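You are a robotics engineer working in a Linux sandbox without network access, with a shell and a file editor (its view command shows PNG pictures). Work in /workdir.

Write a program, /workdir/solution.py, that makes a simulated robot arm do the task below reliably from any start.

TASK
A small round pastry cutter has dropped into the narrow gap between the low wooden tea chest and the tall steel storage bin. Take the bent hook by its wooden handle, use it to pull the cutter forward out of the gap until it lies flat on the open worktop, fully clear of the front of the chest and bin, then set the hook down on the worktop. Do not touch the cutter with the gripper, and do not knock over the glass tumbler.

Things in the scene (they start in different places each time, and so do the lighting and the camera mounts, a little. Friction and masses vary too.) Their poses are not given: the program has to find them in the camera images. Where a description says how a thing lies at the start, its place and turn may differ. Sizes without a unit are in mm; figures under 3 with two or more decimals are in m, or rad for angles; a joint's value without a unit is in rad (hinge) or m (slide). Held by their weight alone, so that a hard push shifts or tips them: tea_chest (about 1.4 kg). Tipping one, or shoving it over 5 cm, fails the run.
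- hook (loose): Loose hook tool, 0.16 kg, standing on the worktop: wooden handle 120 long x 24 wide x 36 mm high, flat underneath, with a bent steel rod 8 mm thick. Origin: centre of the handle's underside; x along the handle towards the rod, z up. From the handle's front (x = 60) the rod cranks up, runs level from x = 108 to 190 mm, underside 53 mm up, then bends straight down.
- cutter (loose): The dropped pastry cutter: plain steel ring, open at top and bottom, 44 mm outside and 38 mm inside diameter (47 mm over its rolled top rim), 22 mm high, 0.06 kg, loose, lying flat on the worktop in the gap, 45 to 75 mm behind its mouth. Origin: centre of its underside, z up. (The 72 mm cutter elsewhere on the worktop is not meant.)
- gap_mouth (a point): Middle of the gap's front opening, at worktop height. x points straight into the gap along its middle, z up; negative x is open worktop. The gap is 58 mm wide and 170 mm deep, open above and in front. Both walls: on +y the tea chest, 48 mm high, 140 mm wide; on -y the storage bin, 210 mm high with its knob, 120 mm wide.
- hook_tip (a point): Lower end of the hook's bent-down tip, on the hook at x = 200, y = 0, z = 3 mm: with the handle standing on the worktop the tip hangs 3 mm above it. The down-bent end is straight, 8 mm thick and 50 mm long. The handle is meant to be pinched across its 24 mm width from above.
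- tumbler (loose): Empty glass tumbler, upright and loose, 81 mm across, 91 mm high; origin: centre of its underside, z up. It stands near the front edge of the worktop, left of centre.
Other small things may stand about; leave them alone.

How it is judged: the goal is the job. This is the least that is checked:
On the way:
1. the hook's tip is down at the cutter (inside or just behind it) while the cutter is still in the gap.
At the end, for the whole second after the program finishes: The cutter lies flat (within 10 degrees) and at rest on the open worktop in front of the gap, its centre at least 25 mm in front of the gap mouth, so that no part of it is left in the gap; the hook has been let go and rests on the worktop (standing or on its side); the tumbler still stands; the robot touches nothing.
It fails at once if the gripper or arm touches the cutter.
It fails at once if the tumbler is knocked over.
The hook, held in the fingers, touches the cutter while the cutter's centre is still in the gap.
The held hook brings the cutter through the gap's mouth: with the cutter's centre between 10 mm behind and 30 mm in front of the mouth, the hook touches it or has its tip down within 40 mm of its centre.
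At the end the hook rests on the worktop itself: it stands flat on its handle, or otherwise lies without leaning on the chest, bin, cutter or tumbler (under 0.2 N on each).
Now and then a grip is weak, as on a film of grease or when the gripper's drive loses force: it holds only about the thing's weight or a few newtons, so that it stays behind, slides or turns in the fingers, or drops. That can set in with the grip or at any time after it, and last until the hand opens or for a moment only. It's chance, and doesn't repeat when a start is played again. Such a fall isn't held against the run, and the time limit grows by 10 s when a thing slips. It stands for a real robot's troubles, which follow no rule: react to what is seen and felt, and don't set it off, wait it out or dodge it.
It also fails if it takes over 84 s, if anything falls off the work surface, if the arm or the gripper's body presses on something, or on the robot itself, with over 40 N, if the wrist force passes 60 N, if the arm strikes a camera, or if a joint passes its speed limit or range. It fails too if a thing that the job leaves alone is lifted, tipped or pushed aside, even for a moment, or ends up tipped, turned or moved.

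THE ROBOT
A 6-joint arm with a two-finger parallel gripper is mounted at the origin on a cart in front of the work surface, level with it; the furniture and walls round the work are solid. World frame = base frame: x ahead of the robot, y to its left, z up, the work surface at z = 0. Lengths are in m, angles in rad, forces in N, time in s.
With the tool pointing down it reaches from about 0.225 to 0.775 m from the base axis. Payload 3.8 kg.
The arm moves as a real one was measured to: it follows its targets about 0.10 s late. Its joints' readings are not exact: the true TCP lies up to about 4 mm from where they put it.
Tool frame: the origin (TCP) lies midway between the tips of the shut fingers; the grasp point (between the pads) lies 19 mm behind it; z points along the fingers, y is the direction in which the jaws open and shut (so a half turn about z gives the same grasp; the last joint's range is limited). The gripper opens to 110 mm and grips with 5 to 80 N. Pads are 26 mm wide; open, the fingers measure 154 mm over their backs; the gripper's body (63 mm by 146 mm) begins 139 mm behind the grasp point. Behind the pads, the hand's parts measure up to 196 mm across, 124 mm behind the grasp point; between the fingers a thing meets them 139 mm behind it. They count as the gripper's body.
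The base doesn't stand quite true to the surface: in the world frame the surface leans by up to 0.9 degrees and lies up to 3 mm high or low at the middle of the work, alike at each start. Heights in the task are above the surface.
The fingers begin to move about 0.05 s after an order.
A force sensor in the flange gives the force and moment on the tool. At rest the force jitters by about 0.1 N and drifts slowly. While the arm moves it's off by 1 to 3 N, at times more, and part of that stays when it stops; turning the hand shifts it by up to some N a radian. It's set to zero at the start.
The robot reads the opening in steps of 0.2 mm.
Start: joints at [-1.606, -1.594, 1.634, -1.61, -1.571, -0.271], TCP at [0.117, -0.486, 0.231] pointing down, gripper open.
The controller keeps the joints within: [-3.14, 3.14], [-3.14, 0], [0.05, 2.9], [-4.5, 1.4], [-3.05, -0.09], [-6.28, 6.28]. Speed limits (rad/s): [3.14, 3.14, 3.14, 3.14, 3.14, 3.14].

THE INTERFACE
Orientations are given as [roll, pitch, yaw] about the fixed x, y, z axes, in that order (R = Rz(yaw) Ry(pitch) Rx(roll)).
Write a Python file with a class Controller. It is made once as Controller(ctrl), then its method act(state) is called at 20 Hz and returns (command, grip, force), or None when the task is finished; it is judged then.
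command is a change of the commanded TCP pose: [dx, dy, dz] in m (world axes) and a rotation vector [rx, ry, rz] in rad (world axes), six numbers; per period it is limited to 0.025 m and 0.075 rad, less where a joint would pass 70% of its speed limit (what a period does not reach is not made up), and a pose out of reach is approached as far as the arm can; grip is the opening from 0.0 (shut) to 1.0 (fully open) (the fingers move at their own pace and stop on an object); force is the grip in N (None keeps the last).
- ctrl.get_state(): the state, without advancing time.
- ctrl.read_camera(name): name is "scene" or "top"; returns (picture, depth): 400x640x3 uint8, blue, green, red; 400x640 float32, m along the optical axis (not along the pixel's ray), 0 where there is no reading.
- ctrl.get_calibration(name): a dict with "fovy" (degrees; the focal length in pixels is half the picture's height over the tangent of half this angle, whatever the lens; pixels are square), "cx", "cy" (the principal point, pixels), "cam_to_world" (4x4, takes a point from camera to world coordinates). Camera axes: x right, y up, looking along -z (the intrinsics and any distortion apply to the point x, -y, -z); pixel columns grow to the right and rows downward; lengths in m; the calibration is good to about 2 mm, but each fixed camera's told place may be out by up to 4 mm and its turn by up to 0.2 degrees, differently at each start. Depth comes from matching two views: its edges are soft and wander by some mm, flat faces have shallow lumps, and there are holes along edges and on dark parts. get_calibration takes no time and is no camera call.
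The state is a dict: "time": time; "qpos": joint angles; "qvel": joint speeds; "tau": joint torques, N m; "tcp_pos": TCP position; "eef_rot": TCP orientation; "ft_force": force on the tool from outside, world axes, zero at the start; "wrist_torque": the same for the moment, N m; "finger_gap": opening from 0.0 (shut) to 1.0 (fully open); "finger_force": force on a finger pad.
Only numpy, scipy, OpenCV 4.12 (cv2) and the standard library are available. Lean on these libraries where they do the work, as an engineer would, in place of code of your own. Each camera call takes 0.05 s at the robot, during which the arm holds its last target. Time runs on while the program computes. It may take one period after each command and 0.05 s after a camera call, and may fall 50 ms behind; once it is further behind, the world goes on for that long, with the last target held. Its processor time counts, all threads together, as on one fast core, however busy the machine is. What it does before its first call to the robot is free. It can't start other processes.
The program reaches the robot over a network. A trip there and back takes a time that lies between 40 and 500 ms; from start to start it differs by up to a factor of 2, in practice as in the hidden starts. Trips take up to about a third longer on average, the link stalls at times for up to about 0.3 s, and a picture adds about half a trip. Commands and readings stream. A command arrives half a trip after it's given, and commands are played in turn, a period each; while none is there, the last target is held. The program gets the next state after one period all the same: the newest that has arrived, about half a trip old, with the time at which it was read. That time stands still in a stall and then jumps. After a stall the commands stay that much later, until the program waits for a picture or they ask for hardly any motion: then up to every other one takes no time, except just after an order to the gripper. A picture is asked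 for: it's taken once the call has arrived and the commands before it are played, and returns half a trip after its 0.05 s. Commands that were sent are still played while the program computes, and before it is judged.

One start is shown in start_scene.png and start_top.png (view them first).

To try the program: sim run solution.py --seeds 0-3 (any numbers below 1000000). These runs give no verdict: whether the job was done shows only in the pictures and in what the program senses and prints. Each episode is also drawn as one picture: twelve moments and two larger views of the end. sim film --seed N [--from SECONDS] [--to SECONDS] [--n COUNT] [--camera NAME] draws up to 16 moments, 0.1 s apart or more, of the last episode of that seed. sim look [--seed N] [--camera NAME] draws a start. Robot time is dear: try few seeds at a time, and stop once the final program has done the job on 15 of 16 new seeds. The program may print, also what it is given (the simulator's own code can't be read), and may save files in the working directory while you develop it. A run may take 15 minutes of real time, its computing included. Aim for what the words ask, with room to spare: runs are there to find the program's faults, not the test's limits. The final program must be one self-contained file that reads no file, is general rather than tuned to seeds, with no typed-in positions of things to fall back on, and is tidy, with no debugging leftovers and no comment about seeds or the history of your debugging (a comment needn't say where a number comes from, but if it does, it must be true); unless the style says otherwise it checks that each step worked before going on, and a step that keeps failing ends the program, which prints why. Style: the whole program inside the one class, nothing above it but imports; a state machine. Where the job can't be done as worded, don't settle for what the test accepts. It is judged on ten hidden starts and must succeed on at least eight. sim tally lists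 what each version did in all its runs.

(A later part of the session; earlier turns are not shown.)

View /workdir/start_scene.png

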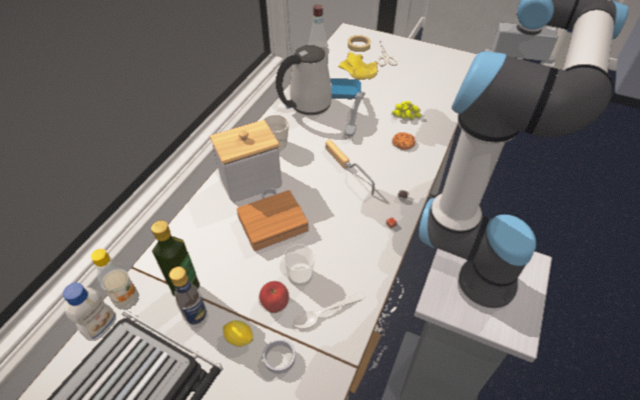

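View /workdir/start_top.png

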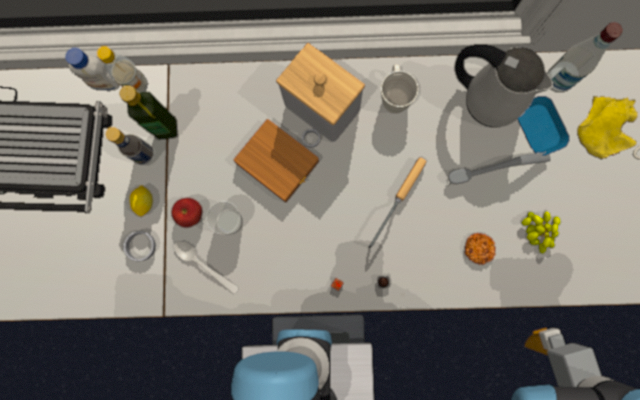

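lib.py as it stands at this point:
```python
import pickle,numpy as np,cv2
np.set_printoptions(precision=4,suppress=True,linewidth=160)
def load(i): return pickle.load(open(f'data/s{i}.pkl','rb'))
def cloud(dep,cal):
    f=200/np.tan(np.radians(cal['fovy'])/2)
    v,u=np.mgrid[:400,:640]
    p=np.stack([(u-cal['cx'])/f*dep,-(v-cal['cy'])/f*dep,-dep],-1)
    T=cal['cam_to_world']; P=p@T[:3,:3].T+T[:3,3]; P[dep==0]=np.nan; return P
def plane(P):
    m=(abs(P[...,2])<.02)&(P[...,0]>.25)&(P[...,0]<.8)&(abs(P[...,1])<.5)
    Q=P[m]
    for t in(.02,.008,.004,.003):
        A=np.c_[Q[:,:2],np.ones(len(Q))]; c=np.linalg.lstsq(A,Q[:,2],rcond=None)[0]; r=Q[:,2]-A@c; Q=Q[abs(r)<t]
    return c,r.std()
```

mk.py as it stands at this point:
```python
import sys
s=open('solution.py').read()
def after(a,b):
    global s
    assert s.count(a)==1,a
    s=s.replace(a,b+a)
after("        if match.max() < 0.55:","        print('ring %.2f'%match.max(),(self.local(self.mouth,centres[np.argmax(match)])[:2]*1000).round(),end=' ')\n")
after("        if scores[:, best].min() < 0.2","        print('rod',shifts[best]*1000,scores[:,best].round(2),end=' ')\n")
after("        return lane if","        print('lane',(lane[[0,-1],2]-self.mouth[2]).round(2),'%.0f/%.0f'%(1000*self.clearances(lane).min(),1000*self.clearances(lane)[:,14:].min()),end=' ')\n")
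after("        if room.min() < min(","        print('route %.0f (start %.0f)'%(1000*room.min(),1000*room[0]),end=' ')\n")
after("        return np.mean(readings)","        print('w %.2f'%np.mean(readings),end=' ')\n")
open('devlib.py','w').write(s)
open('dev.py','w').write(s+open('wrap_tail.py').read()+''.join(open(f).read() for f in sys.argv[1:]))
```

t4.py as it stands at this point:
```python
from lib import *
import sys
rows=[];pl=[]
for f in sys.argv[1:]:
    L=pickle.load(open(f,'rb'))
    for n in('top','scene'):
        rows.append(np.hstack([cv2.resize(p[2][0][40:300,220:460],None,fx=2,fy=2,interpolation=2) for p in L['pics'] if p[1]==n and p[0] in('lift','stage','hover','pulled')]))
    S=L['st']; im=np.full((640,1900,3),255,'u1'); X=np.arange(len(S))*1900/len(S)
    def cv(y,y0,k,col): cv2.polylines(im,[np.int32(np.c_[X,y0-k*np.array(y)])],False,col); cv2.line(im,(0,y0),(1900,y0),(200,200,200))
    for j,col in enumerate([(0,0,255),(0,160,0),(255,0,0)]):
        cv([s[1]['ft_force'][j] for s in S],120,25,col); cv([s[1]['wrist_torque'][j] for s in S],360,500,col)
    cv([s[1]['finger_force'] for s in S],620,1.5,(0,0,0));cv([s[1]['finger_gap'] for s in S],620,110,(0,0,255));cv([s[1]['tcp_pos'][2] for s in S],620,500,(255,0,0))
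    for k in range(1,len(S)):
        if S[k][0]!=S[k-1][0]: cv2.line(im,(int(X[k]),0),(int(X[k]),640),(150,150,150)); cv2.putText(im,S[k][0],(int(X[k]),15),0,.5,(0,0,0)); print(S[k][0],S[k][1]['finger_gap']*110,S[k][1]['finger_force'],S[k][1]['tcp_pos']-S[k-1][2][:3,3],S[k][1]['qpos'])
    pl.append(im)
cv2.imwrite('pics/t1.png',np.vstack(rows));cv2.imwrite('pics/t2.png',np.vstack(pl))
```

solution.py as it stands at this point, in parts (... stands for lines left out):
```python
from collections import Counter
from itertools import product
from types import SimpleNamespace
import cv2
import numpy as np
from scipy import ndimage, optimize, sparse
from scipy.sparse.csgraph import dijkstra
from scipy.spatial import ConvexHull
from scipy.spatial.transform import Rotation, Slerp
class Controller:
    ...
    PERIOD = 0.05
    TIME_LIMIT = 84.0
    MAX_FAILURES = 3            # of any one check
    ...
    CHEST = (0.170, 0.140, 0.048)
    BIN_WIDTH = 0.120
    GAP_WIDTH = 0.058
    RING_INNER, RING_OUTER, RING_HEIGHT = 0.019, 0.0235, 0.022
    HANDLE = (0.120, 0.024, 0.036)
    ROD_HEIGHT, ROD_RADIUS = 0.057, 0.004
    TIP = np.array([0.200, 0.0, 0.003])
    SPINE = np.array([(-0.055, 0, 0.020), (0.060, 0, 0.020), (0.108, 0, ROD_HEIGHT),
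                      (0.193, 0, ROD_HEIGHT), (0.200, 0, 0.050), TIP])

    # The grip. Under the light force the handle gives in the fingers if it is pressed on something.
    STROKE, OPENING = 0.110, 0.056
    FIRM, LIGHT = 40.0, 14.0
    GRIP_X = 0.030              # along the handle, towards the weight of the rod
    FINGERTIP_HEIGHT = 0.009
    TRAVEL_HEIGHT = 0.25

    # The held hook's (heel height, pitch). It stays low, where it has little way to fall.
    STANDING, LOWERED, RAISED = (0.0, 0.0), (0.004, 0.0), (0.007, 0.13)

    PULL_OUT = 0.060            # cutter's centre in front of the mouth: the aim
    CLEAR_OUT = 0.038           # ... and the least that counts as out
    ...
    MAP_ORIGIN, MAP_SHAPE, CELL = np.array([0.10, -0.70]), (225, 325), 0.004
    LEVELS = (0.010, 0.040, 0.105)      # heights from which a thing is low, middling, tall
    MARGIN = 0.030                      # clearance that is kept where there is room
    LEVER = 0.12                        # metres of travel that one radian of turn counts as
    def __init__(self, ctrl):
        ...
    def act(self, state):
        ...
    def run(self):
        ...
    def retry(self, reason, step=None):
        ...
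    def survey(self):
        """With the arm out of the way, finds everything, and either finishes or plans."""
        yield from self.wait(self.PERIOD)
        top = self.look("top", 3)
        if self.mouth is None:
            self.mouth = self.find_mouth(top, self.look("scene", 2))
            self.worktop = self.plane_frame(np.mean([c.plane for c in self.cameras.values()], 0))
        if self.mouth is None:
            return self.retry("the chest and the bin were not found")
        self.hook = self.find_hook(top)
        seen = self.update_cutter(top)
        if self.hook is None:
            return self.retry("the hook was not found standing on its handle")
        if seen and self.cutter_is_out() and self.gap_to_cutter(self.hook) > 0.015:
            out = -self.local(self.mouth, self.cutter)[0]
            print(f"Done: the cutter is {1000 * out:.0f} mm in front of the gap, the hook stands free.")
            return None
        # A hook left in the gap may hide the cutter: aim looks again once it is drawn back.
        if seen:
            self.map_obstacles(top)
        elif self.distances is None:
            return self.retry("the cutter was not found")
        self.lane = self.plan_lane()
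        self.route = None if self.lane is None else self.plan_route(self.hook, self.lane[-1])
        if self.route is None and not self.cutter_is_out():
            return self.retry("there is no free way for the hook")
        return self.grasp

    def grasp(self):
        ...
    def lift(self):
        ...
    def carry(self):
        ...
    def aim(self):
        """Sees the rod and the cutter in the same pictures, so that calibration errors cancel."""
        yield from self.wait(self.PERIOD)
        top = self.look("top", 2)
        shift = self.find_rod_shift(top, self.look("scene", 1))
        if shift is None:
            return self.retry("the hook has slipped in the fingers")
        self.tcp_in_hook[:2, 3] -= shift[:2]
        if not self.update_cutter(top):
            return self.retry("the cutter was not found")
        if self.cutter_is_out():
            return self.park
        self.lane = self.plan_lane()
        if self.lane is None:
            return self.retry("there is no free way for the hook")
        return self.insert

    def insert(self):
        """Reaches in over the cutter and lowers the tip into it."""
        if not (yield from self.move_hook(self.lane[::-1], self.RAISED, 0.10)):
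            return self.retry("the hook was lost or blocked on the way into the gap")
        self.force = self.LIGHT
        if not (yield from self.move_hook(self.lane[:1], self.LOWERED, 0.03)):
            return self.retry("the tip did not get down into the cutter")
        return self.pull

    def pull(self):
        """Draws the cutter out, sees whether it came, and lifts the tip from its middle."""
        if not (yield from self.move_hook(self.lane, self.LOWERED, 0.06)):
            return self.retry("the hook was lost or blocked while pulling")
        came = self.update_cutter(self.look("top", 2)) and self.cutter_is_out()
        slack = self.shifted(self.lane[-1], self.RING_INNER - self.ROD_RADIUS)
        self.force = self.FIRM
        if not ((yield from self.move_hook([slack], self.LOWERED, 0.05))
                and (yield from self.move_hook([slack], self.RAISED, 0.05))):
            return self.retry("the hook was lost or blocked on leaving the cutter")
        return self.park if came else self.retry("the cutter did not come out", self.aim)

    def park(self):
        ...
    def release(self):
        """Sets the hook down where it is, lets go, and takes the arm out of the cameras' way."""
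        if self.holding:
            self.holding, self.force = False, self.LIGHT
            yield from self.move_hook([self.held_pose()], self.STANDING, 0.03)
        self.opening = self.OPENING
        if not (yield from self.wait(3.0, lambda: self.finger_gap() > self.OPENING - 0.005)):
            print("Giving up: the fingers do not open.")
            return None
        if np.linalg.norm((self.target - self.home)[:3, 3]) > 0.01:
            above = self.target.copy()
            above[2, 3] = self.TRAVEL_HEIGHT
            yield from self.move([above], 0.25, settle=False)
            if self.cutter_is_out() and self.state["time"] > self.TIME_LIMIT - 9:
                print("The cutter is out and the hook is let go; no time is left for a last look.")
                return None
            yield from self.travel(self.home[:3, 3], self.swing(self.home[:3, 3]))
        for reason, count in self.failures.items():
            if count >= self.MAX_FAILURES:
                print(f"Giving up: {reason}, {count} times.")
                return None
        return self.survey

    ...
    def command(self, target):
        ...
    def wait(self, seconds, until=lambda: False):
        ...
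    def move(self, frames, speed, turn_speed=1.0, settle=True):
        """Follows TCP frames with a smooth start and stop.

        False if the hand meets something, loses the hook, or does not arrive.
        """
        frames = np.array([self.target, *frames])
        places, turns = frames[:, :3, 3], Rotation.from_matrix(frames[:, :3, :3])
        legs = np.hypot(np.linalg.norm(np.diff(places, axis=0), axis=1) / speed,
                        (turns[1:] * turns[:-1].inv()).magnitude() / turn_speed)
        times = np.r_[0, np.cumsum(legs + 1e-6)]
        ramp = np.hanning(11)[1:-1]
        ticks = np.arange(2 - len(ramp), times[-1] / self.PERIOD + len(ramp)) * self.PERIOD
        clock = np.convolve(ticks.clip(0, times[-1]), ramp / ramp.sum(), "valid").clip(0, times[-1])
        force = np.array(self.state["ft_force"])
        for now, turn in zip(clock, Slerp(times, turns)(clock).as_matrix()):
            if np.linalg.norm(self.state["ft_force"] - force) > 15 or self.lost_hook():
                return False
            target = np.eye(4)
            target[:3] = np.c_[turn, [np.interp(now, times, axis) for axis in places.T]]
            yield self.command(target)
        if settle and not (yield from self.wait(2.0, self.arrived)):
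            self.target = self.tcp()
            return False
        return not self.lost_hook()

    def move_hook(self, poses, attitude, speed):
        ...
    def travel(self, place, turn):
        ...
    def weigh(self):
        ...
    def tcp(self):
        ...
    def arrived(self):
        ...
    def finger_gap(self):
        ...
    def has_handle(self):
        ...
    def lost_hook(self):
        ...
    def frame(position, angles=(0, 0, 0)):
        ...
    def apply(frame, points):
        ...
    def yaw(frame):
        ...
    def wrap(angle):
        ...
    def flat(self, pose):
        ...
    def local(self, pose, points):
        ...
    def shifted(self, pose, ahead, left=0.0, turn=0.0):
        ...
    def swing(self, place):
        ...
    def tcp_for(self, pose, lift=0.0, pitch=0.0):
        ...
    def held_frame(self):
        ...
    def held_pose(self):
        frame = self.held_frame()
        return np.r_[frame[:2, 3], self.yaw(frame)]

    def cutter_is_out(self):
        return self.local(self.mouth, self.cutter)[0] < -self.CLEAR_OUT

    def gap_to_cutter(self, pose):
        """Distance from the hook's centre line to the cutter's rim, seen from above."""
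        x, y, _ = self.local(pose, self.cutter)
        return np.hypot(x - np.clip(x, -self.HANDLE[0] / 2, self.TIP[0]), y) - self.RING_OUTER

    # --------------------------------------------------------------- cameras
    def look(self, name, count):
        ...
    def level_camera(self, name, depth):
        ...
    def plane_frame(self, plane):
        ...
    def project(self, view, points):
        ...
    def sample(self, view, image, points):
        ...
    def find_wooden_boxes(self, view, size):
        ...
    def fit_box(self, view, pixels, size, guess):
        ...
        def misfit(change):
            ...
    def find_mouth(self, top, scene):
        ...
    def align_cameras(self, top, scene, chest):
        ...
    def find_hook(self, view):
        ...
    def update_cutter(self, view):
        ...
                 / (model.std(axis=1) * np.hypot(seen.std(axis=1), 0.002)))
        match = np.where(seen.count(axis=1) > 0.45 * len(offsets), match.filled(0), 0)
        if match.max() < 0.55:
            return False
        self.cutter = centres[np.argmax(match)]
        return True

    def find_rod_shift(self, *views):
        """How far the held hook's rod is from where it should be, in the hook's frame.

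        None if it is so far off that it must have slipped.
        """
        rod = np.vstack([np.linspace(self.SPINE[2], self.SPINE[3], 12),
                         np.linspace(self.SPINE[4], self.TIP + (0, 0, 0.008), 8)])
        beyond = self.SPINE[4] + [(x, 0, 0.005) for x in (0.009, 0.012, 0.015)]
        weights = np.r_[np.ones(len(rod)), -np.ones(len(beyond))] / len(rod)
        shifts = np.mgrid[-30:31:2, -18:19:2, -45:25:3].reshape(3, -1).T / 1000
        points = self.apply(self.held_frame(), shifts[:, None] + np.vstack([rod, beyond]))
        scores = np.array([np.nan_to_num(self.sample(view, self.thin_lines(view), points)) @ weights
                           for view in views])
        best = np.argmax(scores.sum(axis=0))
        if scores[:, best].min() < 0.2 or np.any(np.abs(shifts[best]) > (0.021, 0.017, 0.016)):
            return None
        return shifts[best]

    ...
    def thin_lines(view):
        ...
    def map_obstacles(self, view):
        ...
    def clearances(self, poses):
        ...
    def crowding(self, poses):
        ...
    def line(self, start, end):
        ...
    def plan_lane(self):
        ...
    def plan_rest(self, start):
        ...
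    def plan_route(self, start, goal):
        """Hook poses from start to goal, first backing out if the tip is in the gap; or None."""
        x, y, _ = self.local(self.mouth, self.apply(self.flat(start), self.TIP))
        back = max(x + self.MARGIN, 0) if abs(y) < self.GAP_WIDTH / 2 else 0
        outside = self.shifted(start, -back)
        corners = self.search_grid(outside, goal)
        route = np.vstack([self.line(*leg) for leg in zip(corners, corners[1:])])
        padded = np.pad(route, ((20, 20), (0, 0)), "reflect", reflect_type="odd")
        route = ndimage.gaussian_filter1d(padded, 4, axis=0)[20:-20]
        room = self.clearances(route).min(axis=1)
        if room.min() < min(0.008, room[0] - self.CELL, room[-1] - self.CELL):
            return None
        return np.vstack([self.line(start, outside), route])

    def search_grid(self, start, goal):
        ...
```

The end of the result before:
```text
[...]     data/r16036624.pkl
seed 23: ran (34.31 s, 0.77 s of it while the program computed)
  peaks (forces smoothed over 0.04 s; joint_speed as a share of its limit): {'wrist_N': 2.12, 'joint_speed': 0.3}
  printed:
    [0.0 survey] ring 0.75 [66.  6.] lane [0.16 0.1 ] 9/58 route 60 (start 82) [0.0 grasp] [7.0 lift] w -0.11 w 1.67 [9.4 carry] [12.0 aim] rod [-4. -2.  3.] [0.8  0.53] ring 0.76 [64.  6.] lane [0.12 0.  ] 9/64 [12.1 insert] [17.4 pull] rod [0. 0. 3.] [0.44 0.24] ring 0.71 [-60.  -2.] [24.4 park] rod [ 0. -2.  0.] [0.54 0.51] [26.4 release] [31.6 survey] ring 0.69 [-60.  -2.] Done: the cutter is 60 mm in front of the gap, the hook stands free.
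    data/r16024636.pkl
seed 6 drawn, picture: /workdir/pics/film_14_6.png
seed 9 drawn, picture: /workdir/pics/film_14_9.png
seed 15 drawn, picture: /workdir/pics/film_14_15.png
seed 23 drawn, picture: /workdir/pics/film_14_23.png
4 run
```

```bash
cd /workdir; cat > t7.py <<'E'
from lib import *
import sys
for f in sys.argv[1:]:
    L=pickle.load(open(f,'rb')); S=L['st']; F=np.array([s[1]['ft_force'] for s in S]); k=np.argmax(np.linalg.norm(F,axis=1))
    print(f,[c.plane for c in L['cameras'].values()],[round(c.plane@[.5,-.1,1],4) for c in L['cameras'].values()])
    print({t:round(float(max(s[1]['ft_force'][2] for s in S if s[0]==t)),1) for t in dict.fromkeys(s[0] for s in S)})
    if np.linalg.norm(F[k])>6:
      for s in S[k-14:k+12]: print(s[0],round(s[1]['time'],2),s[1]['ft_force'].round(1),s[1]['tcp_pos'],s[2][2,3].round(4),round(s[1]['finger_gap']*110,1),round(s[1]['finger_force'],1))
E
python3 t7.py data/r16036624.pkl data/r16029262.pkl data/r16028233.pkl data/r16024636.pkl; sim tally
```

View /workdir/pics/film_14_15.png

```bash
cd /workdir; sim film --seed 6 --from 16 --to 22 --n 6 --camera scene
```

```text
data/r16036624.pkl [array([-0.0104,  0.0084,  0.0062]), array([-0.0066,  0.0089, -0.0003])] [np.float64(0.0002), np.float64(-0.0045)]
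{'survey': 0.0, 'grasp': 2.1, 'lift': 1.4, 'carry': -0.4, 'aim': -1.4, 'insert': -0.5, 'pull': 0.7, 'park': -0.5, 'release': 30.8}
release 28.68 [-3.3 -1.   1.5] [ 0.4136 -0.1087  0.0204] 0.0119 22.8 14.0
release 28.73 [-3.2 -1.6  1.5] [ 0.4137 -0.1087  0.0194] 0.011 22.8 14.0
release 28.79 [-3.  -1.6  2. ] [ 0.4138 -0.1086  0.0182] 0.01 22.8 14.0
release 28.84 [-2.9 -1.2  2.1] [ 0.4138 -0.1086  0.0172] 0.0092 22.8 14.0
release 28.88 [-3.1 -1.1  2.3] [ 0.4139 -0.1086  0.0164] 0.0085 22.8 14.0
release 28.93 [-2.9 -1.3  2.4] [ 0.414  -0.1085  0.0154] 0.008 22.8 14.0
release 28.99 [-2.6 -1.2  2.3] [ 0.414  -0.1085  0.0143] 0.0077 22.8 14.0
release 29.03 [-3.1 -1.2  3.3] [ 0.4141 -0.1084  0.0135] 0.0076 22.8 14.0
release 29.08 [-9.3  0.1 23.3] [ 0.4143 -0.1086  0.0128] 0.0076 23.0 14.0
release 29.16 [-10.8   0.2  29.6] [ 0.4148 -0.1089  0.0119] 0.0076 23.0 14.0
release 29.21 [-11.   -0.1  29.7] [ 0.4149 -0.1089  0.0112] 0.0076 23.0 14.0
release 29.26 [-11.2   0.6  29.4] [ 0.415  -0.1088  0.0104] 0.0076 23.0 14.0
release 29.29 [-10.5   0.7  28.4] [ 0.415  -0.1088  0.01  ] 0.0076 23.0 14.0
release 29.34 [-10.9   0.3  29.4] [ 0.4151 -0.1088  0.0095] 0.0076 23.0 14.0
release 29.39 [-11.    0.5  30.8] [ 0.4151 -0.1088  0.0091] 0.0076 23.0 14.0
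release 29.44 [-3.3 -2.  -0.5] [ 0.415  -0.1086  0.0087] 0.0076 26.1 0.0
release 29.5 [-3.4 -2.   0.9] [ 0.4144 -0.1081  0.0079] 0.0076 42.6 0.0
release 29.55 [-3.3 -2.   0.7] [ 0.4143 -0.1081  0.0077] 0.0078 51.3 0.0
release 29.61 [-3.3 -2.   0.7] [ 0.4143 -0.1081  0.0076] 0.0089 54.6 0.0
release 29.66 [-3.1 -2.   0.7] [ 0.4143 -0.1081  0.0076] 0.0117 55.6 0.0
release 29.71 [-3.2 -2.1  0.9] [ 0.4143 -0.1081  0.0076] 0.0167 55.8 0.0
release 29.73 [-3.1 -2.1  0.7] [ 0.4143 -0.1081  0.0076] 0.0242 56.0 0.0
release 29.77 [-3.4 -1.8  0.9] [ 0.4143 -0.1081  0.0076] 0.0339 56.0 0.0
release 29.82 [-3.3 -1.9  0.9] [ 0.4143 -0.1081  0.0076] 0.0453 56.0 0.0
release 29.89 [-3.1 -2.1  0.8] [ 0.4143 -0.1081  0.0076] 0.0576 56.0 0.0
release 29.93 [-3.5 -1.8  0.5] [ 0.4142 -0.1081  0.0078] 0.0701 56.0 0.0
data/r16029262.pkl [array([-0.006 ,  0.0048,  0.0079]), array([-0.0048,  0.006 ,  0.0059])] [np.float64(0.0044), np.float64(0.0028)]
{'survey': 0.9, 'grasp': 2.8, 'lift': 0.5, 'carry': -1.2, 'aim': -2.3, 'insert': -1.1, 'pull': -1.0, 'park': -1.8, 'release': 2.9}
insert 15.19 [-4.8 -6.  -2.2] [ 0.4574 -0.135   0.0312] 0.0319 21.8 40.0
insert 15.24 [-5.  -6.1 -2.1] [ 0.4573 -0.1347  0.0312] 0.0319 21.8 40.0
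insert 15.29 [-5.2 -6.6 -2. ] [ 0.4572 -0.134   0.0313] 0.0319 21.8 40.0
insert 15.34 [-5.5 -6.8 -1.7] [ 0.4572 -0.1325  0.0314] 0.0319 21.8 40.0
insert 15.39 [-5.6 -6.2 -2.3] [ 0.4577 -0.1303  0.0316] 0.0319 21.8 40.0
insert 15.43 [-5.5 -6.2 -2. ] [ 0.4584 -0.1285  0.0316] 0.0319 21.8 40.0
insert 15.43 [-5.5 -6.2 -2. ] [ 0.4584 -0.1285  0.0316] 0.0319 21.8 40.0
insert 15.47 [-6.4 -6.4 -2.2] [ 0.46   -0.1252  0.0317] 0.0319 21.8 40.0
insert 15.53 [-5.5 -6.6 -2. ] [ 0.4621 -0.1214  0.0317] 0.0319 21.8 40.0
insert 15.63 [-5.2 -6.  -2.1] [ 0.4669 -0.1125  0.0317] 0.0319 21.8 40.0
insert 15.7 [-5.7 -5.1 -2. ] [ 0.4701 -0.1069  0.0318] 0.032 21.8 40.0
insert 15.75 [-5.5 -6.4 -2. ] [ 0.4725 -0.1027  0.0318] 0.032 21.8 40.0
insert 15.79 [-4.4 -4.9 -1.3] [ 0.4742 -0.0996  0.0318] 0.032 21.8 40.0
insert 15.84 [-5.  -5.4 -2.3] [ 0.4753 -0.0975  0.0318] 0.032 21.8 40.0
insert 15.89 [-6.3 -7.3 -2.5] [ 0.4763 -0.0959  0.0318] 0.032 21.8 40.0
insert 15.93 [-6.5 -6.8 -2.2] [ 0.4777 -0.0935  0.0318] 0.032 21.8 40.0
insert 15.98 [-5.2 -5.9 -2.2] [ 0.4799 -0.0899  0.0318] 0.032 21.8 40.0
insert 16.04 [-6.3 -6.  -1.5] [ 0.4827 -0.0852  0.0318] 0.032 21.8 40.0
insert 16.09 [-6.3 -5.1 -1.6] [ 0.4852 -0.081   0.0318] 0.032 21.8 40.0
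insert 16.14 [-6.  -6.  -1.8] [ 0.4877 -0.0768  0.0318] 0.032 21.8 40.0
insert 16.19 [-5.5 -6.6 -1.9] [ 0.4903 -0.0727  0.0318] 0.032 21.8 40.0
insert 16.24 [-6.  -6.2 -1.9] [ 0.4929 -0.0685  0.0318] 0.032 21.8 40.0
insert 16.29 [-5.9 -6.6 -2.5] [ 0.4955 -0.0643  0.0318] 0.032 21.8 40.0
insert 16.34 [-5.8 -6.2 -2.5] [ 0.4981 -0.0602  0.0319] 0.032 21.8 40.0
insert 16.38 [-5.7 -5.8 -2.2] [ 0.4999 -0.0574  0.0319] 0.032 21.8 40.0
insert 16.4 [-5.1 -6.  -1.9] [ 0.5012 -0.0554  0.0318] 0.032 21.8 40.0
data/r16028233.pkl [array([-0.007 ,  0.0066,  0.0097]), array([-0.0076,  0.0097, -0.0013])] [np.float64(0.0055), np.float64(-0.0061)]
{'survey': 0.0, 'grasp': 1.6, 'lift': 1.1, 'carry': -1.5, 'aim': -2.3, 'insert': -1.5, 'pull': -1.5, 'park': -2.0, 'release': 1.6}
release 33.62 [-3.5 -1.3 -1.2] [ 0.3594 -0.3063  0.2424] 0.2366 56.0 0.0
release 33.63 [-3.1 -1.7 -1.4] [ 0.3569 -0.3082  0.2423] 0.2359 56.0 0.0
release 33.68 [-3.  -1.4 -0.3] [ 0.3416 -0.3195  0.2416] 0.2352 56.0 0.0
release 33.77 [-3.7 -2.9  1.2] [ 0.3137 -0.3403  0.2403] 0.2345 56.0 0.0
release 33.82 [-3.9 -1.5  1.3] [ 0.301  -0.3498  0.2397] 0.2338 56.0 0.0
release 33.87 [-3.5 -2.5  1.6] [ 0.2858 -0.3611  0.239 ] 0.2331 56.0 0.0
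release 33.9 [-2.4 -3.2  0.8] [ 0.2756 -0.3687  0.2385] 0.2325 56.0 0.0
release 33.95 [-3.6 -2.7  0.2] [ 0.2604 -0.38    0.2378] 0.2319 56.0 0.0
release 34.02 [-3.8 -0.7  0. ] [ 0.2375 -0.397   0.2367] 0.2315 56.0 0.0
release 34.08 [-4.3 -0.9  0.8] [ 0.2223 -0.4083  0.236 ] 0.2313 56.0 0.0
release 34.12 [-4.1 -2.4  0.6] [ 0.207  -0.4197  0.2353] 0.2312 56.0 0.0
release 34.16 [-5.1 -2.2  0.6] [ 0.1969 -0.4272  0.2349] 0.2311 56.0 0.0
release 34.21 [-4.5 -2.4 -0.3] [ 0.1817 -0.4385  0.2342] 0.2311 56.0 0.0
survey 34.27 [-3.7 -2.4 -1.1] [ 0.1646 -0.4512  0.2334] 0.2311 56.0 0.0
survey 34.33 [-5.8 -3.2 -0.6] [ 0.1469 -0.4642  0.2325] 0.2311 56.0 0.0
data/r16024636.pkl [array([-0.007 ,  0.0067,  0.0092]), array([-0.0057,  0.0075, -0.0061])] [np.float64(0.005), np.float64(-0.0097)]
{'survey': 0.0, 'grasp': 1.7, 'lift': 0.7, 'carry': -0.3, 'aim': -1.1, 'insert': -0.5, 'pull': -0.5, 'park': -1.2, 'release': 1.5}
insert 13.46 [-9.3  2.5 -1. ] [ 0.452  -0.1673  0.025 ] 0.0251 21.8 40.0
insert 13.51 [-9.4  2.5 -1.3] [ 0.452  -0.1673  0.025 ] 0.0251 21.8 40.0
insert 13.53 [-9.4  2.2 -1.3] [ 0.452  -0.1673  0.025 ] 0.0252 21.8 40.0
insert 13.56 [-9.4  2.5 -1.1] [ 0.452  -0.1673  0.025 ] 0.0253 21.8 40.0
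insert 13.61 [-9.3  2.3 -1.4] [ 0.452  -0.1673  0.025 ] 0.0254 21.8 40.0
insert 13.69 [-9.3  2.2 -1.3] [ 0.452  -0.1673  0.025 ] 0.0255 21.8 40.0
insert 13.73 [-9.1  2.3 -1.3] [ 0.452  -0.1672  0.025 ] 0.0256 21.8 40.0
insert 13.78 [-9.1  1.8 -1.2] [ 0.4519 -0.167   0.025 ] 0.0258 21.8 40.0
insert 13.86 [-8.6  1.3 -1.1] [ 0.4512 -0.1661  0.025 ] 0.0258 21.8 40.0
insert 13.9 [-9.4  1.4 -1. ] [ 0.4506 -0.1651  0.025 ] 0.0258 21.8 40.0
insert 13.95 [-9.2  1.4 -0.7] [ 0.4496 -0.1636  0.0251] 0.0258 21.8 40.0
insert 14.01 [-8.8  1.8 -0.9] [ 0.4482 -0.1615  0.0252] 0.0257 21.8 40.0
insert 14.05 [-9.2  2.4 -1.1] [ 0.447  -0.1597  0.0253] 0.0257 21.8 40.0
insert 14.1 [-9.4  2.2 -1.8] [ 0.4452 -0.157   0.0254] 0.0257 21.8 40.0
insert 14.17 [-11.1   3.2  -1. ] [ 0.4433 -0.153   0.0255] 0.0257 21.8 40.0
insert 14.22 [-10.9   2.6  -1.1] [ 0.4446 -0.1502  0.0256] 0.0257 21.8 40.0
insert 14.26 [-10.1   2.3  -1.5] [ 0.4471 -0.1481  0.0257] 0.0257 21.8 40.0
insert 14.31 [-9.7  2.8 -1.8] [ 0.4509 -0.1456  0.0257] 0.0257 21.8 40.0
insert 14.36 [-9.5  2.2 -1.5] [ 0.4549 -0.143   0.0257] 0.0257 21.8 40.0
insert 14.41 [-9.6  2.1 -1.7] [ 0.459  -0.1405  0.0257] 0.0257 21.8 40.0
insert 14.46 [-9.1  2.6 -1.3] [ 0.4632 -0.1379  0.0257] 0.0257 21.8 40.0
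insert 14.51 [-9.6  2.2 -1.4] [ 0.4673 -0.1352  0.0257] 0.0257 21.8 40.0
insert 14.56 [-9.6  2.7 -1.5] [ 0.4714 -0.1325  0.0256] 0.0257 21.8 40.0
insert 14.61 [-10.    2.8  -1.5] [ 0.4755 -0.1298  0.0256] 0.0257 21.8 40.0
insert 14.67 [-10.    1.9  -0.6] [ 0.4803 -0.1266  0.0256] 0.0257 21.8 40.0
insert 14.72 [-9.8  2.1 -2. ] [ 0.4844 -0.1238  0.0256] 0.0257 21.8 40.0
version 1, cap.py: 8 runs, on seeds 0-7; peak wrist force 0 N, highest fall 0 mm, largest shift of a thing to be left alone 0 mm
version 2, dev.py: 2 runs, on seeds 0,7; peak wrist force 4 N, highest fall 0 mm, largest shift of a thing to be left alone 0 mm
version 3, dev.py: 4 runs, on seeds 6,9,15,23; peak wrist force 30 N, highest fall 0 mm, largest shift of a thing to be left alone 0 mm
The program as it stands hasn't run.
```

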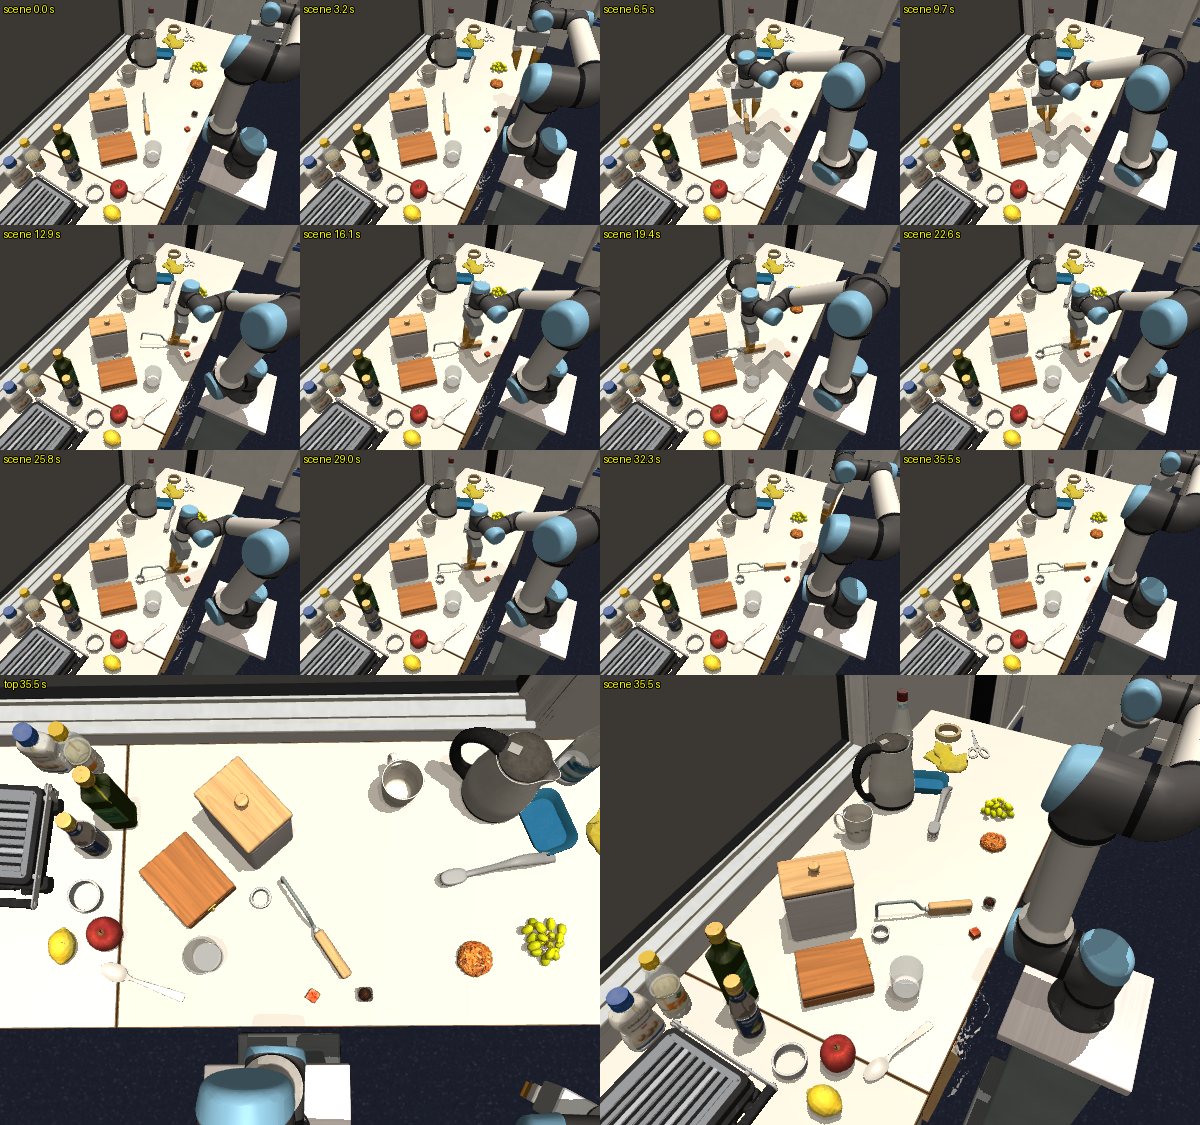

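```text
picture: /workdir/pics/part_0_6.png
```

```bash
cd /workdir; cat > t8.py <<'E'
from lib import *
import sys
pl=[]
for f in sys.argv[1:]:
    L=pickle.load(open(f,'rb'))
    S=L['st']; im=np.full((300,1700,3),255,'u1'); X=np.arange(len(S))*1700/len(S)
    def cv(y,y0,k,col): cv2.polylines(im,[np.int32(np.c_[X,y0-k*np.array(y)])],False,col); cv2.line(im,(0,y0),(1900,y0),(200,200,200))
    cv([s[1]['ft_force'][2] for s in S],100,25,(255,0,0))
    cv([s[1]['finger_force'] for s in S],290,2,(0,0,0));cv([s[1]['tcp_pos'][2] for s in S],290,2000,(0,0,255))
    for k in range(1,len(S)):
        if S[k][0]!=S[k-1][0]: cv2.line(im,(int(X[k]),0),(int(X[k]),640),(150,150,150)); cv2.putText(im,S[k][0],(int(X[k]),15),0,.5,(0,0,0))
    pl.append(im)
cv2.imwrite('pics/t2.png',np.vstack(pl))
E
python3 t8.py data/r16036624.pkl data/r16029262.pkl data/r16028233.pkl data/r16024636.pkl
```

View /workdir/pics/t2.png

View /workdir/pics/part_0_6.png

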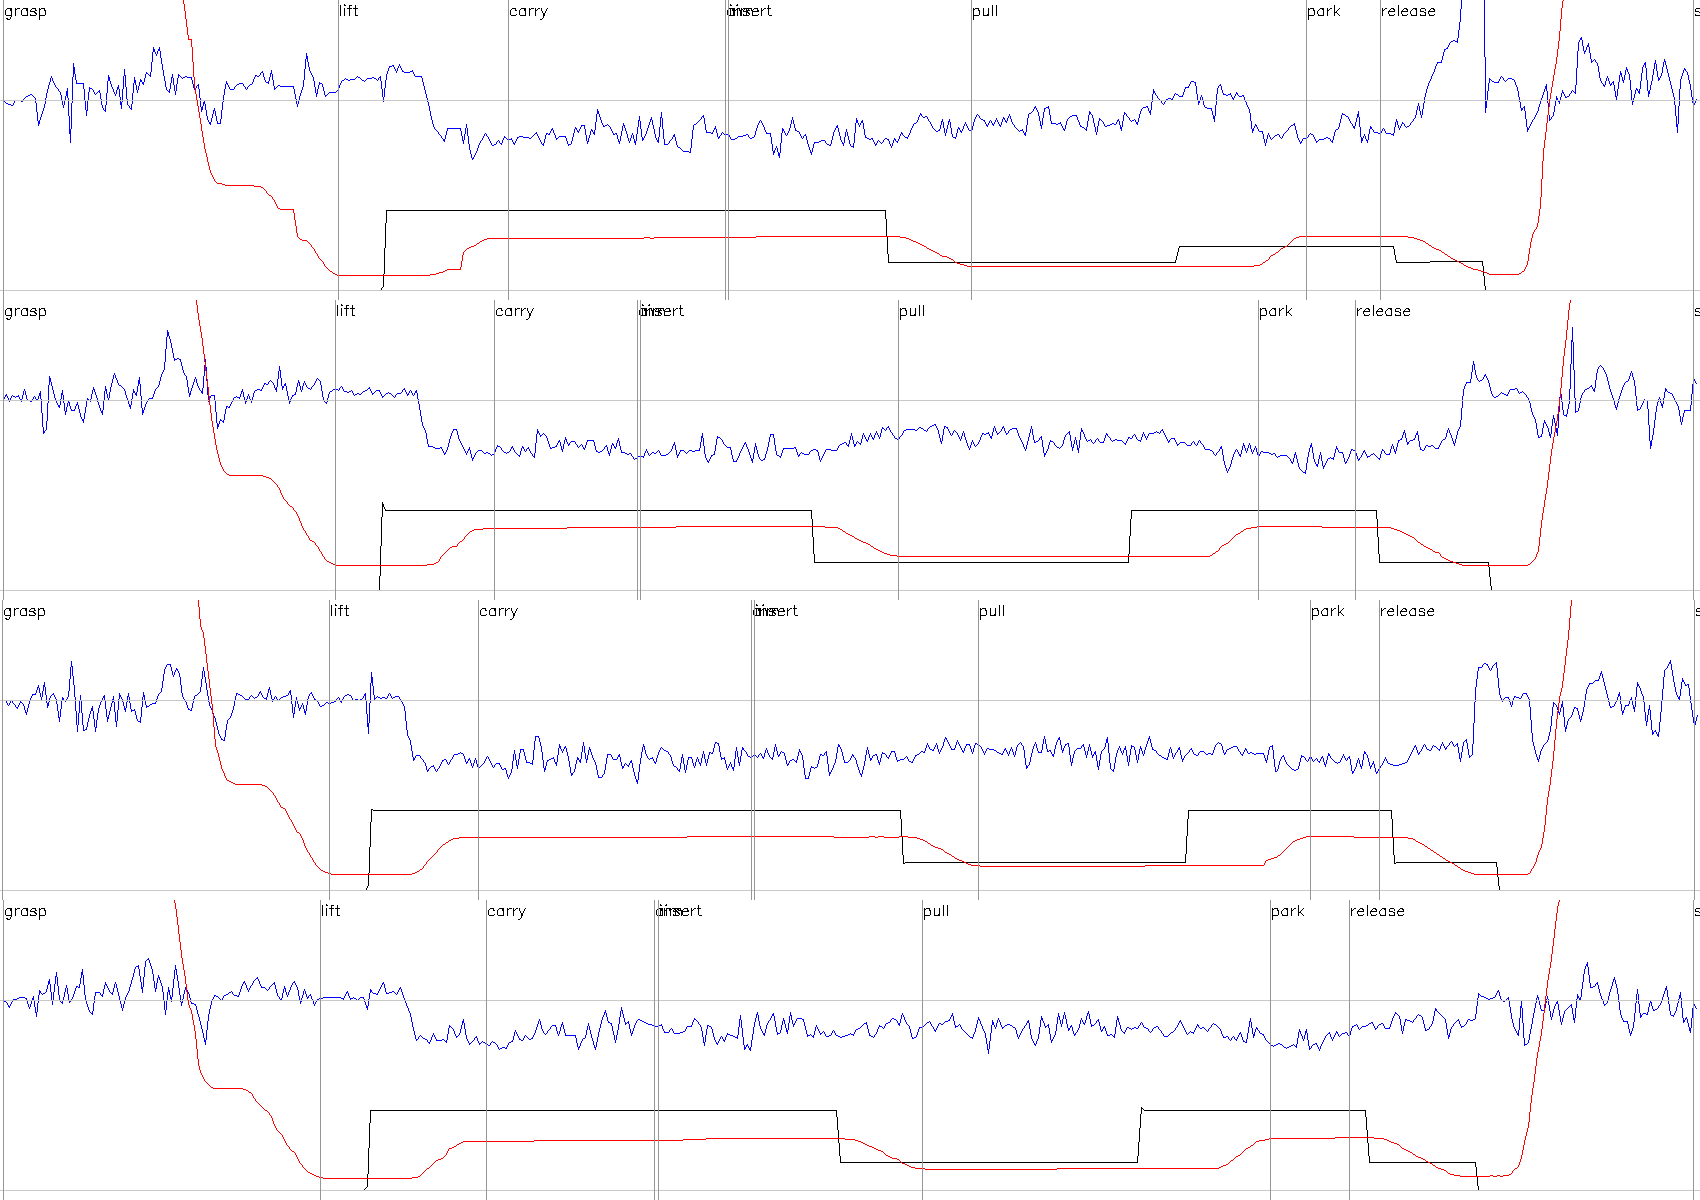

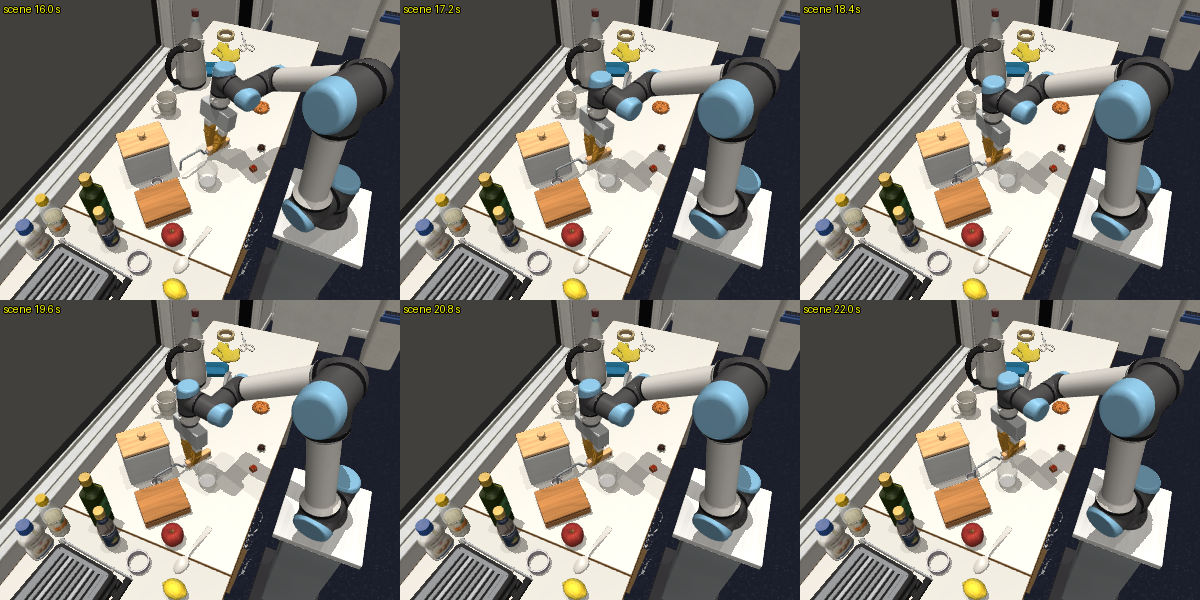

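```bash
cd /workdir; python3 - <<'E'
s=open('solution.py').read()
def rep(a,b):
    global s
    assert s.count(a)==1,a
    s=s.replace(a,b)
rep('''    # The grip. Under the light force the handle gives in the fingers if it is pressed on something.
''','''    # The grip. Under the lesser forces the handle gives in the fingers when it meets something.
''')
rep("FIRM, LIGHT = 40.0, 14.0","FIRM, LIGHT, SLACK = 40.0, 14.0, 7.0")
rep("self.holding, self.force = False, self.LIGHT","self.holding, self.force = False, self.SLACK")
rep("FINGERTIP_HEIGHT = 0.009","FINGERTIP_HEIGHT = 0.010")
rep('''            self.worktop = self.plane_frame(np.mean([c.plane for c in self.cameras.values()], 0))
        if self.mouth is None:
            return self.retry("the chest and the bin were not found")
''','''            if self.mouth is None:
                return self.retry("the chest and the bin were not found")
            # The cameras give the worktop's slope; its height is nearer zero than they can tell.
            slope = np.mean([camera.plane[:2] for camera in self.cameras.values()], axis=0)
            self.worktop = self.plane_frame(np.r_[slope, -slope @ self.mouth[:2]])
''')
rep('''        elif self.distances is None:
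''','''        elif self.distances is None or self.tip_depth(self.hook) < -2 * self.PULL_OUT:
''')
rep("# A hook left in the gap may hide the cutter: aim looks again once it is drawn back.","# A hook left in line with the gap may hide the cutter: it is then picked up to look again.")
rep('''        if not self.update_cutter(top):
            return self.retry("the cutter was not found")
        if self.cutter_is_out():
''','''        if self.cutter_has_left(top):
''')
rep('''        if not (yield from self.move_hook(self.lane[:1], self.LOWERED, 0.03)):
            return self.retry("the tip did not get down into the cutter")
        return self.pull
''','''        hanging = yield from self.weigh()
        if ((yield from self.move_hook(self.lane[:1], self.LOWERED, 0.03))
                and hanging - (yield from self.weigh()) < 2.2):
            return self.pull
        self.force = self.FIRM
        withdrawn = yield from self.move_hook(self.lane, self.RAISED, 0.08)
        return self.retry("the tip did not go freely into the cutter", self.aim if withdrawn else None)
''')
rep('"""Reaches in over the cutter and lowers the tip into it."""','"""Reaches in over the cutter and lowers the tip, which must not come to rest on the rim."""')
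rep('''        came = self.update_cutter(self.look("top", 2)) and self.cutter_is_out()
        slack = self''','''        came = self.cutter_has_left(self.look("top", 2))
        middle = self''')
s=s.replace("[slack]","[middle]")
rep('''    def gap_to_cutter(self''','''    def tip_depth(self, pose):
        """How far behind the mouth the hook's tip is; minus infinity if it is off to one side."""
        x, y, _ = self.local(self.mouth, self.apply(self.flat(pose), self.TIP))
        return x if abs(y) < self.GAP_WIDTH / 2 else -np.inf

    def gap_to_cutter(self''')
rep('''        x, y, _ = self.local(self.mouth, self.apply(self.flat(start), self.TIP))
        back = max(x + self.MARGIN, 0) if abs(y) < self.GAP_WIDTH / 2 else 0
        outside = self.shifted(start, -back)
''','''        outside = self.shifted(start, -max(self.tip_depth(start) + self.MARGIN, 0))
''')
rep('''    def find_rod_shift(self''','''    def cutter_has_left(self, view):
        """With the hook held before the open gap: whether the cutter is out of it.

        A cutter seen nowhere is taken to be hidden under the tip; the last survey checks that.
        """
        if not self.update_cutter(view):
            self.cutter = self.apply(self.flat(self.held_pose()), self.TIP)
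        return self.cutter_is_out()

    def find_rod_shift(self''')
rep('''            if np.linalg.norm(self.state["ft_force"] - force) > 15 or self.lost_hook():
                return False
''','''            if np.linalg.norm(self.state["ft_force"] - force) > 12 or self.lost_hook():
                return False
            force += 0.07 * (self.state["ft_force"] - force)    # follows the sensor's drift
''')
open('solution.py','w').write(s)
E
cat > x_drop.py <<'E'
    # test only: let the handle go loose by 2 mm at a chosen moment
    def command(s, target):
        c,g,f=Base.command(s,target)
        s.n=getattr(s,'n',{}); s.n[s.tag]=s.n.get(s.tag,0)+1
        if s.tag==TAG and s.n[TAG]==AT: s.left=DUR; print('<<DROP>>',end=' ')
        if s.opening>0: s.left=0
        if getattr(s,'left',0)>0:
            s.left-=1; g=0.0255/0.11; s.mask=14
        return c,g,f
    def has_handle(s):
        if BLIND and getattr(s,'mask',0)>0:
            s.mask-=1; return True
        return Base.has_handle(s)
E
t(){ echo "TAG,AT,DUR,BLIND=$1" > x_p.py; python3 mk.py x_drop.py x_p.py; sim run dev.py --seeds $2; }
t "'carry',25,999,True" 24; t "'insert',38,8,True" 20; t "'pull',25,8,False" 25; t "'pull',75,999,True" 19; sim tally
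```

```text
seed 24: ran (55.52 s, 1.02 s of it while the program computed)
  peaks (forces smoothed over 0.04 s; joint_speed as a share of its limit): {'wrist_N': 3.76, 'joint_speed': 0.55}
  printed:
    [0.0 survey] ring 0.81 [62.  0.] lane [0.24 0.3 ] 11/20 route 26 (start 26) [0.0 grasp] [8.5 lift] w -0.10 w 2.17 [11.1 carry] <<DROP>> [12.5 aim] rod [  2.   4. -39.] [0.57 0.47] 12.6 s: the hook has slipped in the fingers
    [12.6 release] [19.6 survey] ring 0.80 [62.  0.] lane [0.24 0.2 ] 11/19 route 29 (start 29) [19.7 grasp] [27.1 lift] w -0.15 w 2.09 [29.4 carry] [30.6 aim] rod [-4.  4. -6.] [0.8  0.62] ring 0.77 [60.  0.] lane [0.2 0.4] 12/12 [30.6 insert] w 1.60 w 1.55 [37.4 pull] ring 0.62 [-60.   2.] [44.0 park] rod [ 2.  2. -3.] [0.68 0.7 ] [46.7 release] [52.2 survey] ring 0.71 [-60.   0.] Done: the cutter is 60 mm in front of the gap, the hook stands free.
    data/r16893778.pkl
seed 24 drawn, picture: /workdir/pics/film_15_24.png
1 run
seed 20: ran (62.18 s, 1.0 s of it while the program computed)
  peaks (forces smoothed over 0.04 s; joint_speed as a share of its limit): {'wrist_N': 36.63, 'joint_speed': 0.52}
  printed:
    [0.0 survey] ring 0.78 [54. -4.] lane [-0.04  0.  ] 15/80 route 3 (start 3) [0.0 grasp] [8.5 lift] w -0.21 w 1.16 [11.2 carry] [13.2 aim] rod [-2. -2. -3.] [0.76 0.54] ring 0.70 [54. -2.] lane [0.04 0.  ] 15/74 [13.2 insert] <<DROP>> w -0.21 18.8 s: the tip did not go freely into the cutter
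    [18.8 release] [22.8 survey] ring 0.62 [52. -4.] lane [0. 0.] 15/78 route 31 (start 31) [22.8 grasp] [32.3 lift] w 0.15 w 2.73 [35.3 carry] [37.1 aim] rod [ 0. -2. -3.] [0.75 0.65] ring 0.73 [56. -4.] lane [-0.04  0.  ] 15/72 [37.2 insert] w 2.61 w 1.53 [43.7 pull] ring 0.71 [-62.   0.] [50.7 park] rod [-2. -2. -6.] [0.65 0.59] [53.3 release] [58.6 survey] ring 0.80 [-62.   0.] Done: the cutter is 62 mm in front of the gap, the hook stands free.
    data/r17014306.pkl
seed 20 drawn, picture: /workdir/pics/film_16_20.png
1 run
seed 25: ran (46.67 s, 0.62 s of it while the program computed)
  peaks (forces smoothed over 0.04 s; joint_speed as a share of its limit): {'wrist_N': 15.56, 'joint_speed': 0.45}
  printed:
    [0.0 survey] ring 0.77 [44. -4.] lane [0. 0.] 15/88 route 37 (start 74) [0.0 grasp] [7.5 lift] w -0.59 w 1.31 [10.1 carry] [14.6 aim] rod [-14.   2.   0.] [0.69 0.61] ring 0.63 [44. -2.] lane [0.04 0.  ] 15/83 [14.6 insert] w 0.85 w -1.78 22.8 s: the tip did not go freely into the cutter
    [22.8 aim] rod [0. 2. 6.] [0.62 0.73] ring 0.75 [44. -2.] lane [0.04 0.  ] 15/83 [22.9 insert] w 1.27 w -2.17 31.1 s: the tip did not go freely into the cutter
    [31.1 aim] rod [ 0. -2.  3.] [0.51 0.63] ring 0.73 [44. -2.] lane [0.04 0.  ] 15/83 [31.2 insert] w 1.19 w -2.36 39.7 s: the tip did not go freely into the cutter
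    [39.7 release] Giving up: the tip did not go freely into the cutter, 3 times.
    data/r17104232.pkl
seed 25 drawn, picture: /workdir/pics/film_17_25.png
1 run
seed 19: ran (47.7 s, 0.82 s of it while the program computed)
  peaks (forces smoothed over 0.04 s; joint_speed as a share of its limit): {'wrist_N': 4.73, 'joint_speed': 0.32}
  printed:
    [0.0 survey] ring 0.70 [54.  0.] lane [0.08 0.  ] 15/69 route 38 (start 59) [0.0 grasp] [7.1 lift] w -0.05 w 2.02 [9.6 carry] [12.4 aim] rod [ 6.  8. -3.] [0.72 0.57] ring 0.66 [54.  2.] lane [0.08 0.1 ] 13/71 [12.4 insert] w 1.53 w 1.36 [18.2 pull] ring 0.75 [-58.  -2.] <<DROP>> [23.9 park] rod [  0.   2. -30.] [0.54 0.49] 23.9 s: the hook has slipped in the fingers
    [23.9 release] [29.7 survey] ring 0.70 [-58.   2.] lane [0. 0.] 61/94 route 61 (start 61) [29.8 grasp] [35.8 lift] w -0.07 w 1.73 [37.8 park] rod [ 0. 10.  0.] [0.65 0.52] [39.8 release] [44.9 survey] ring 0.83 [-58.  -0.] Done: the cutter is 58 mm in front of the gap, the hook stands free.
    data/r17199128.pkl
seed 19 drawn, picture: /workdir/pics/film_18_19.png
1 run
version 1, cap.py: 8 runs, on seeds 0-7; peak wrist force 0 N, highest fall 0 mm, largest shift of a thing to be left alone 0 mm
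version 2, dev.py: 2 runs, on seeds 0,7; peak wrist force 4 N, highest fall 0 mm, largest shift of a thing to be left alone 0 mm
version 3, dev.py: 4 runs, on seeds 6,9,15,23; peak wrist force 30 N, highest fall 0 mm, largest shift of a thing to be left alone 0 mm
version 4, dev.py: 1 runs, on seeds 24; peak wrist force 4 N, highest fall 3 mm, largest shift of a thing to be left alone 0 mm
version 5, dev.py: 1 runs, on seeds 20; peak wrist force 37 N, highest fall 2 mm, largest shift of a thing to be left alone 0 mm
version 6, dev.py: 1 runs, on seeds 25; peak wrist force 16 N, highest fall 0 mm, largest shift of a thing to be left alone 0 mm
version 7, dev.py: 1 runs, on seeds 19; peak wrist force 5 N, highest fall 1 mm, largest shift of a thing to be left alone 0 mm
The program as it stands hasn't run.
```

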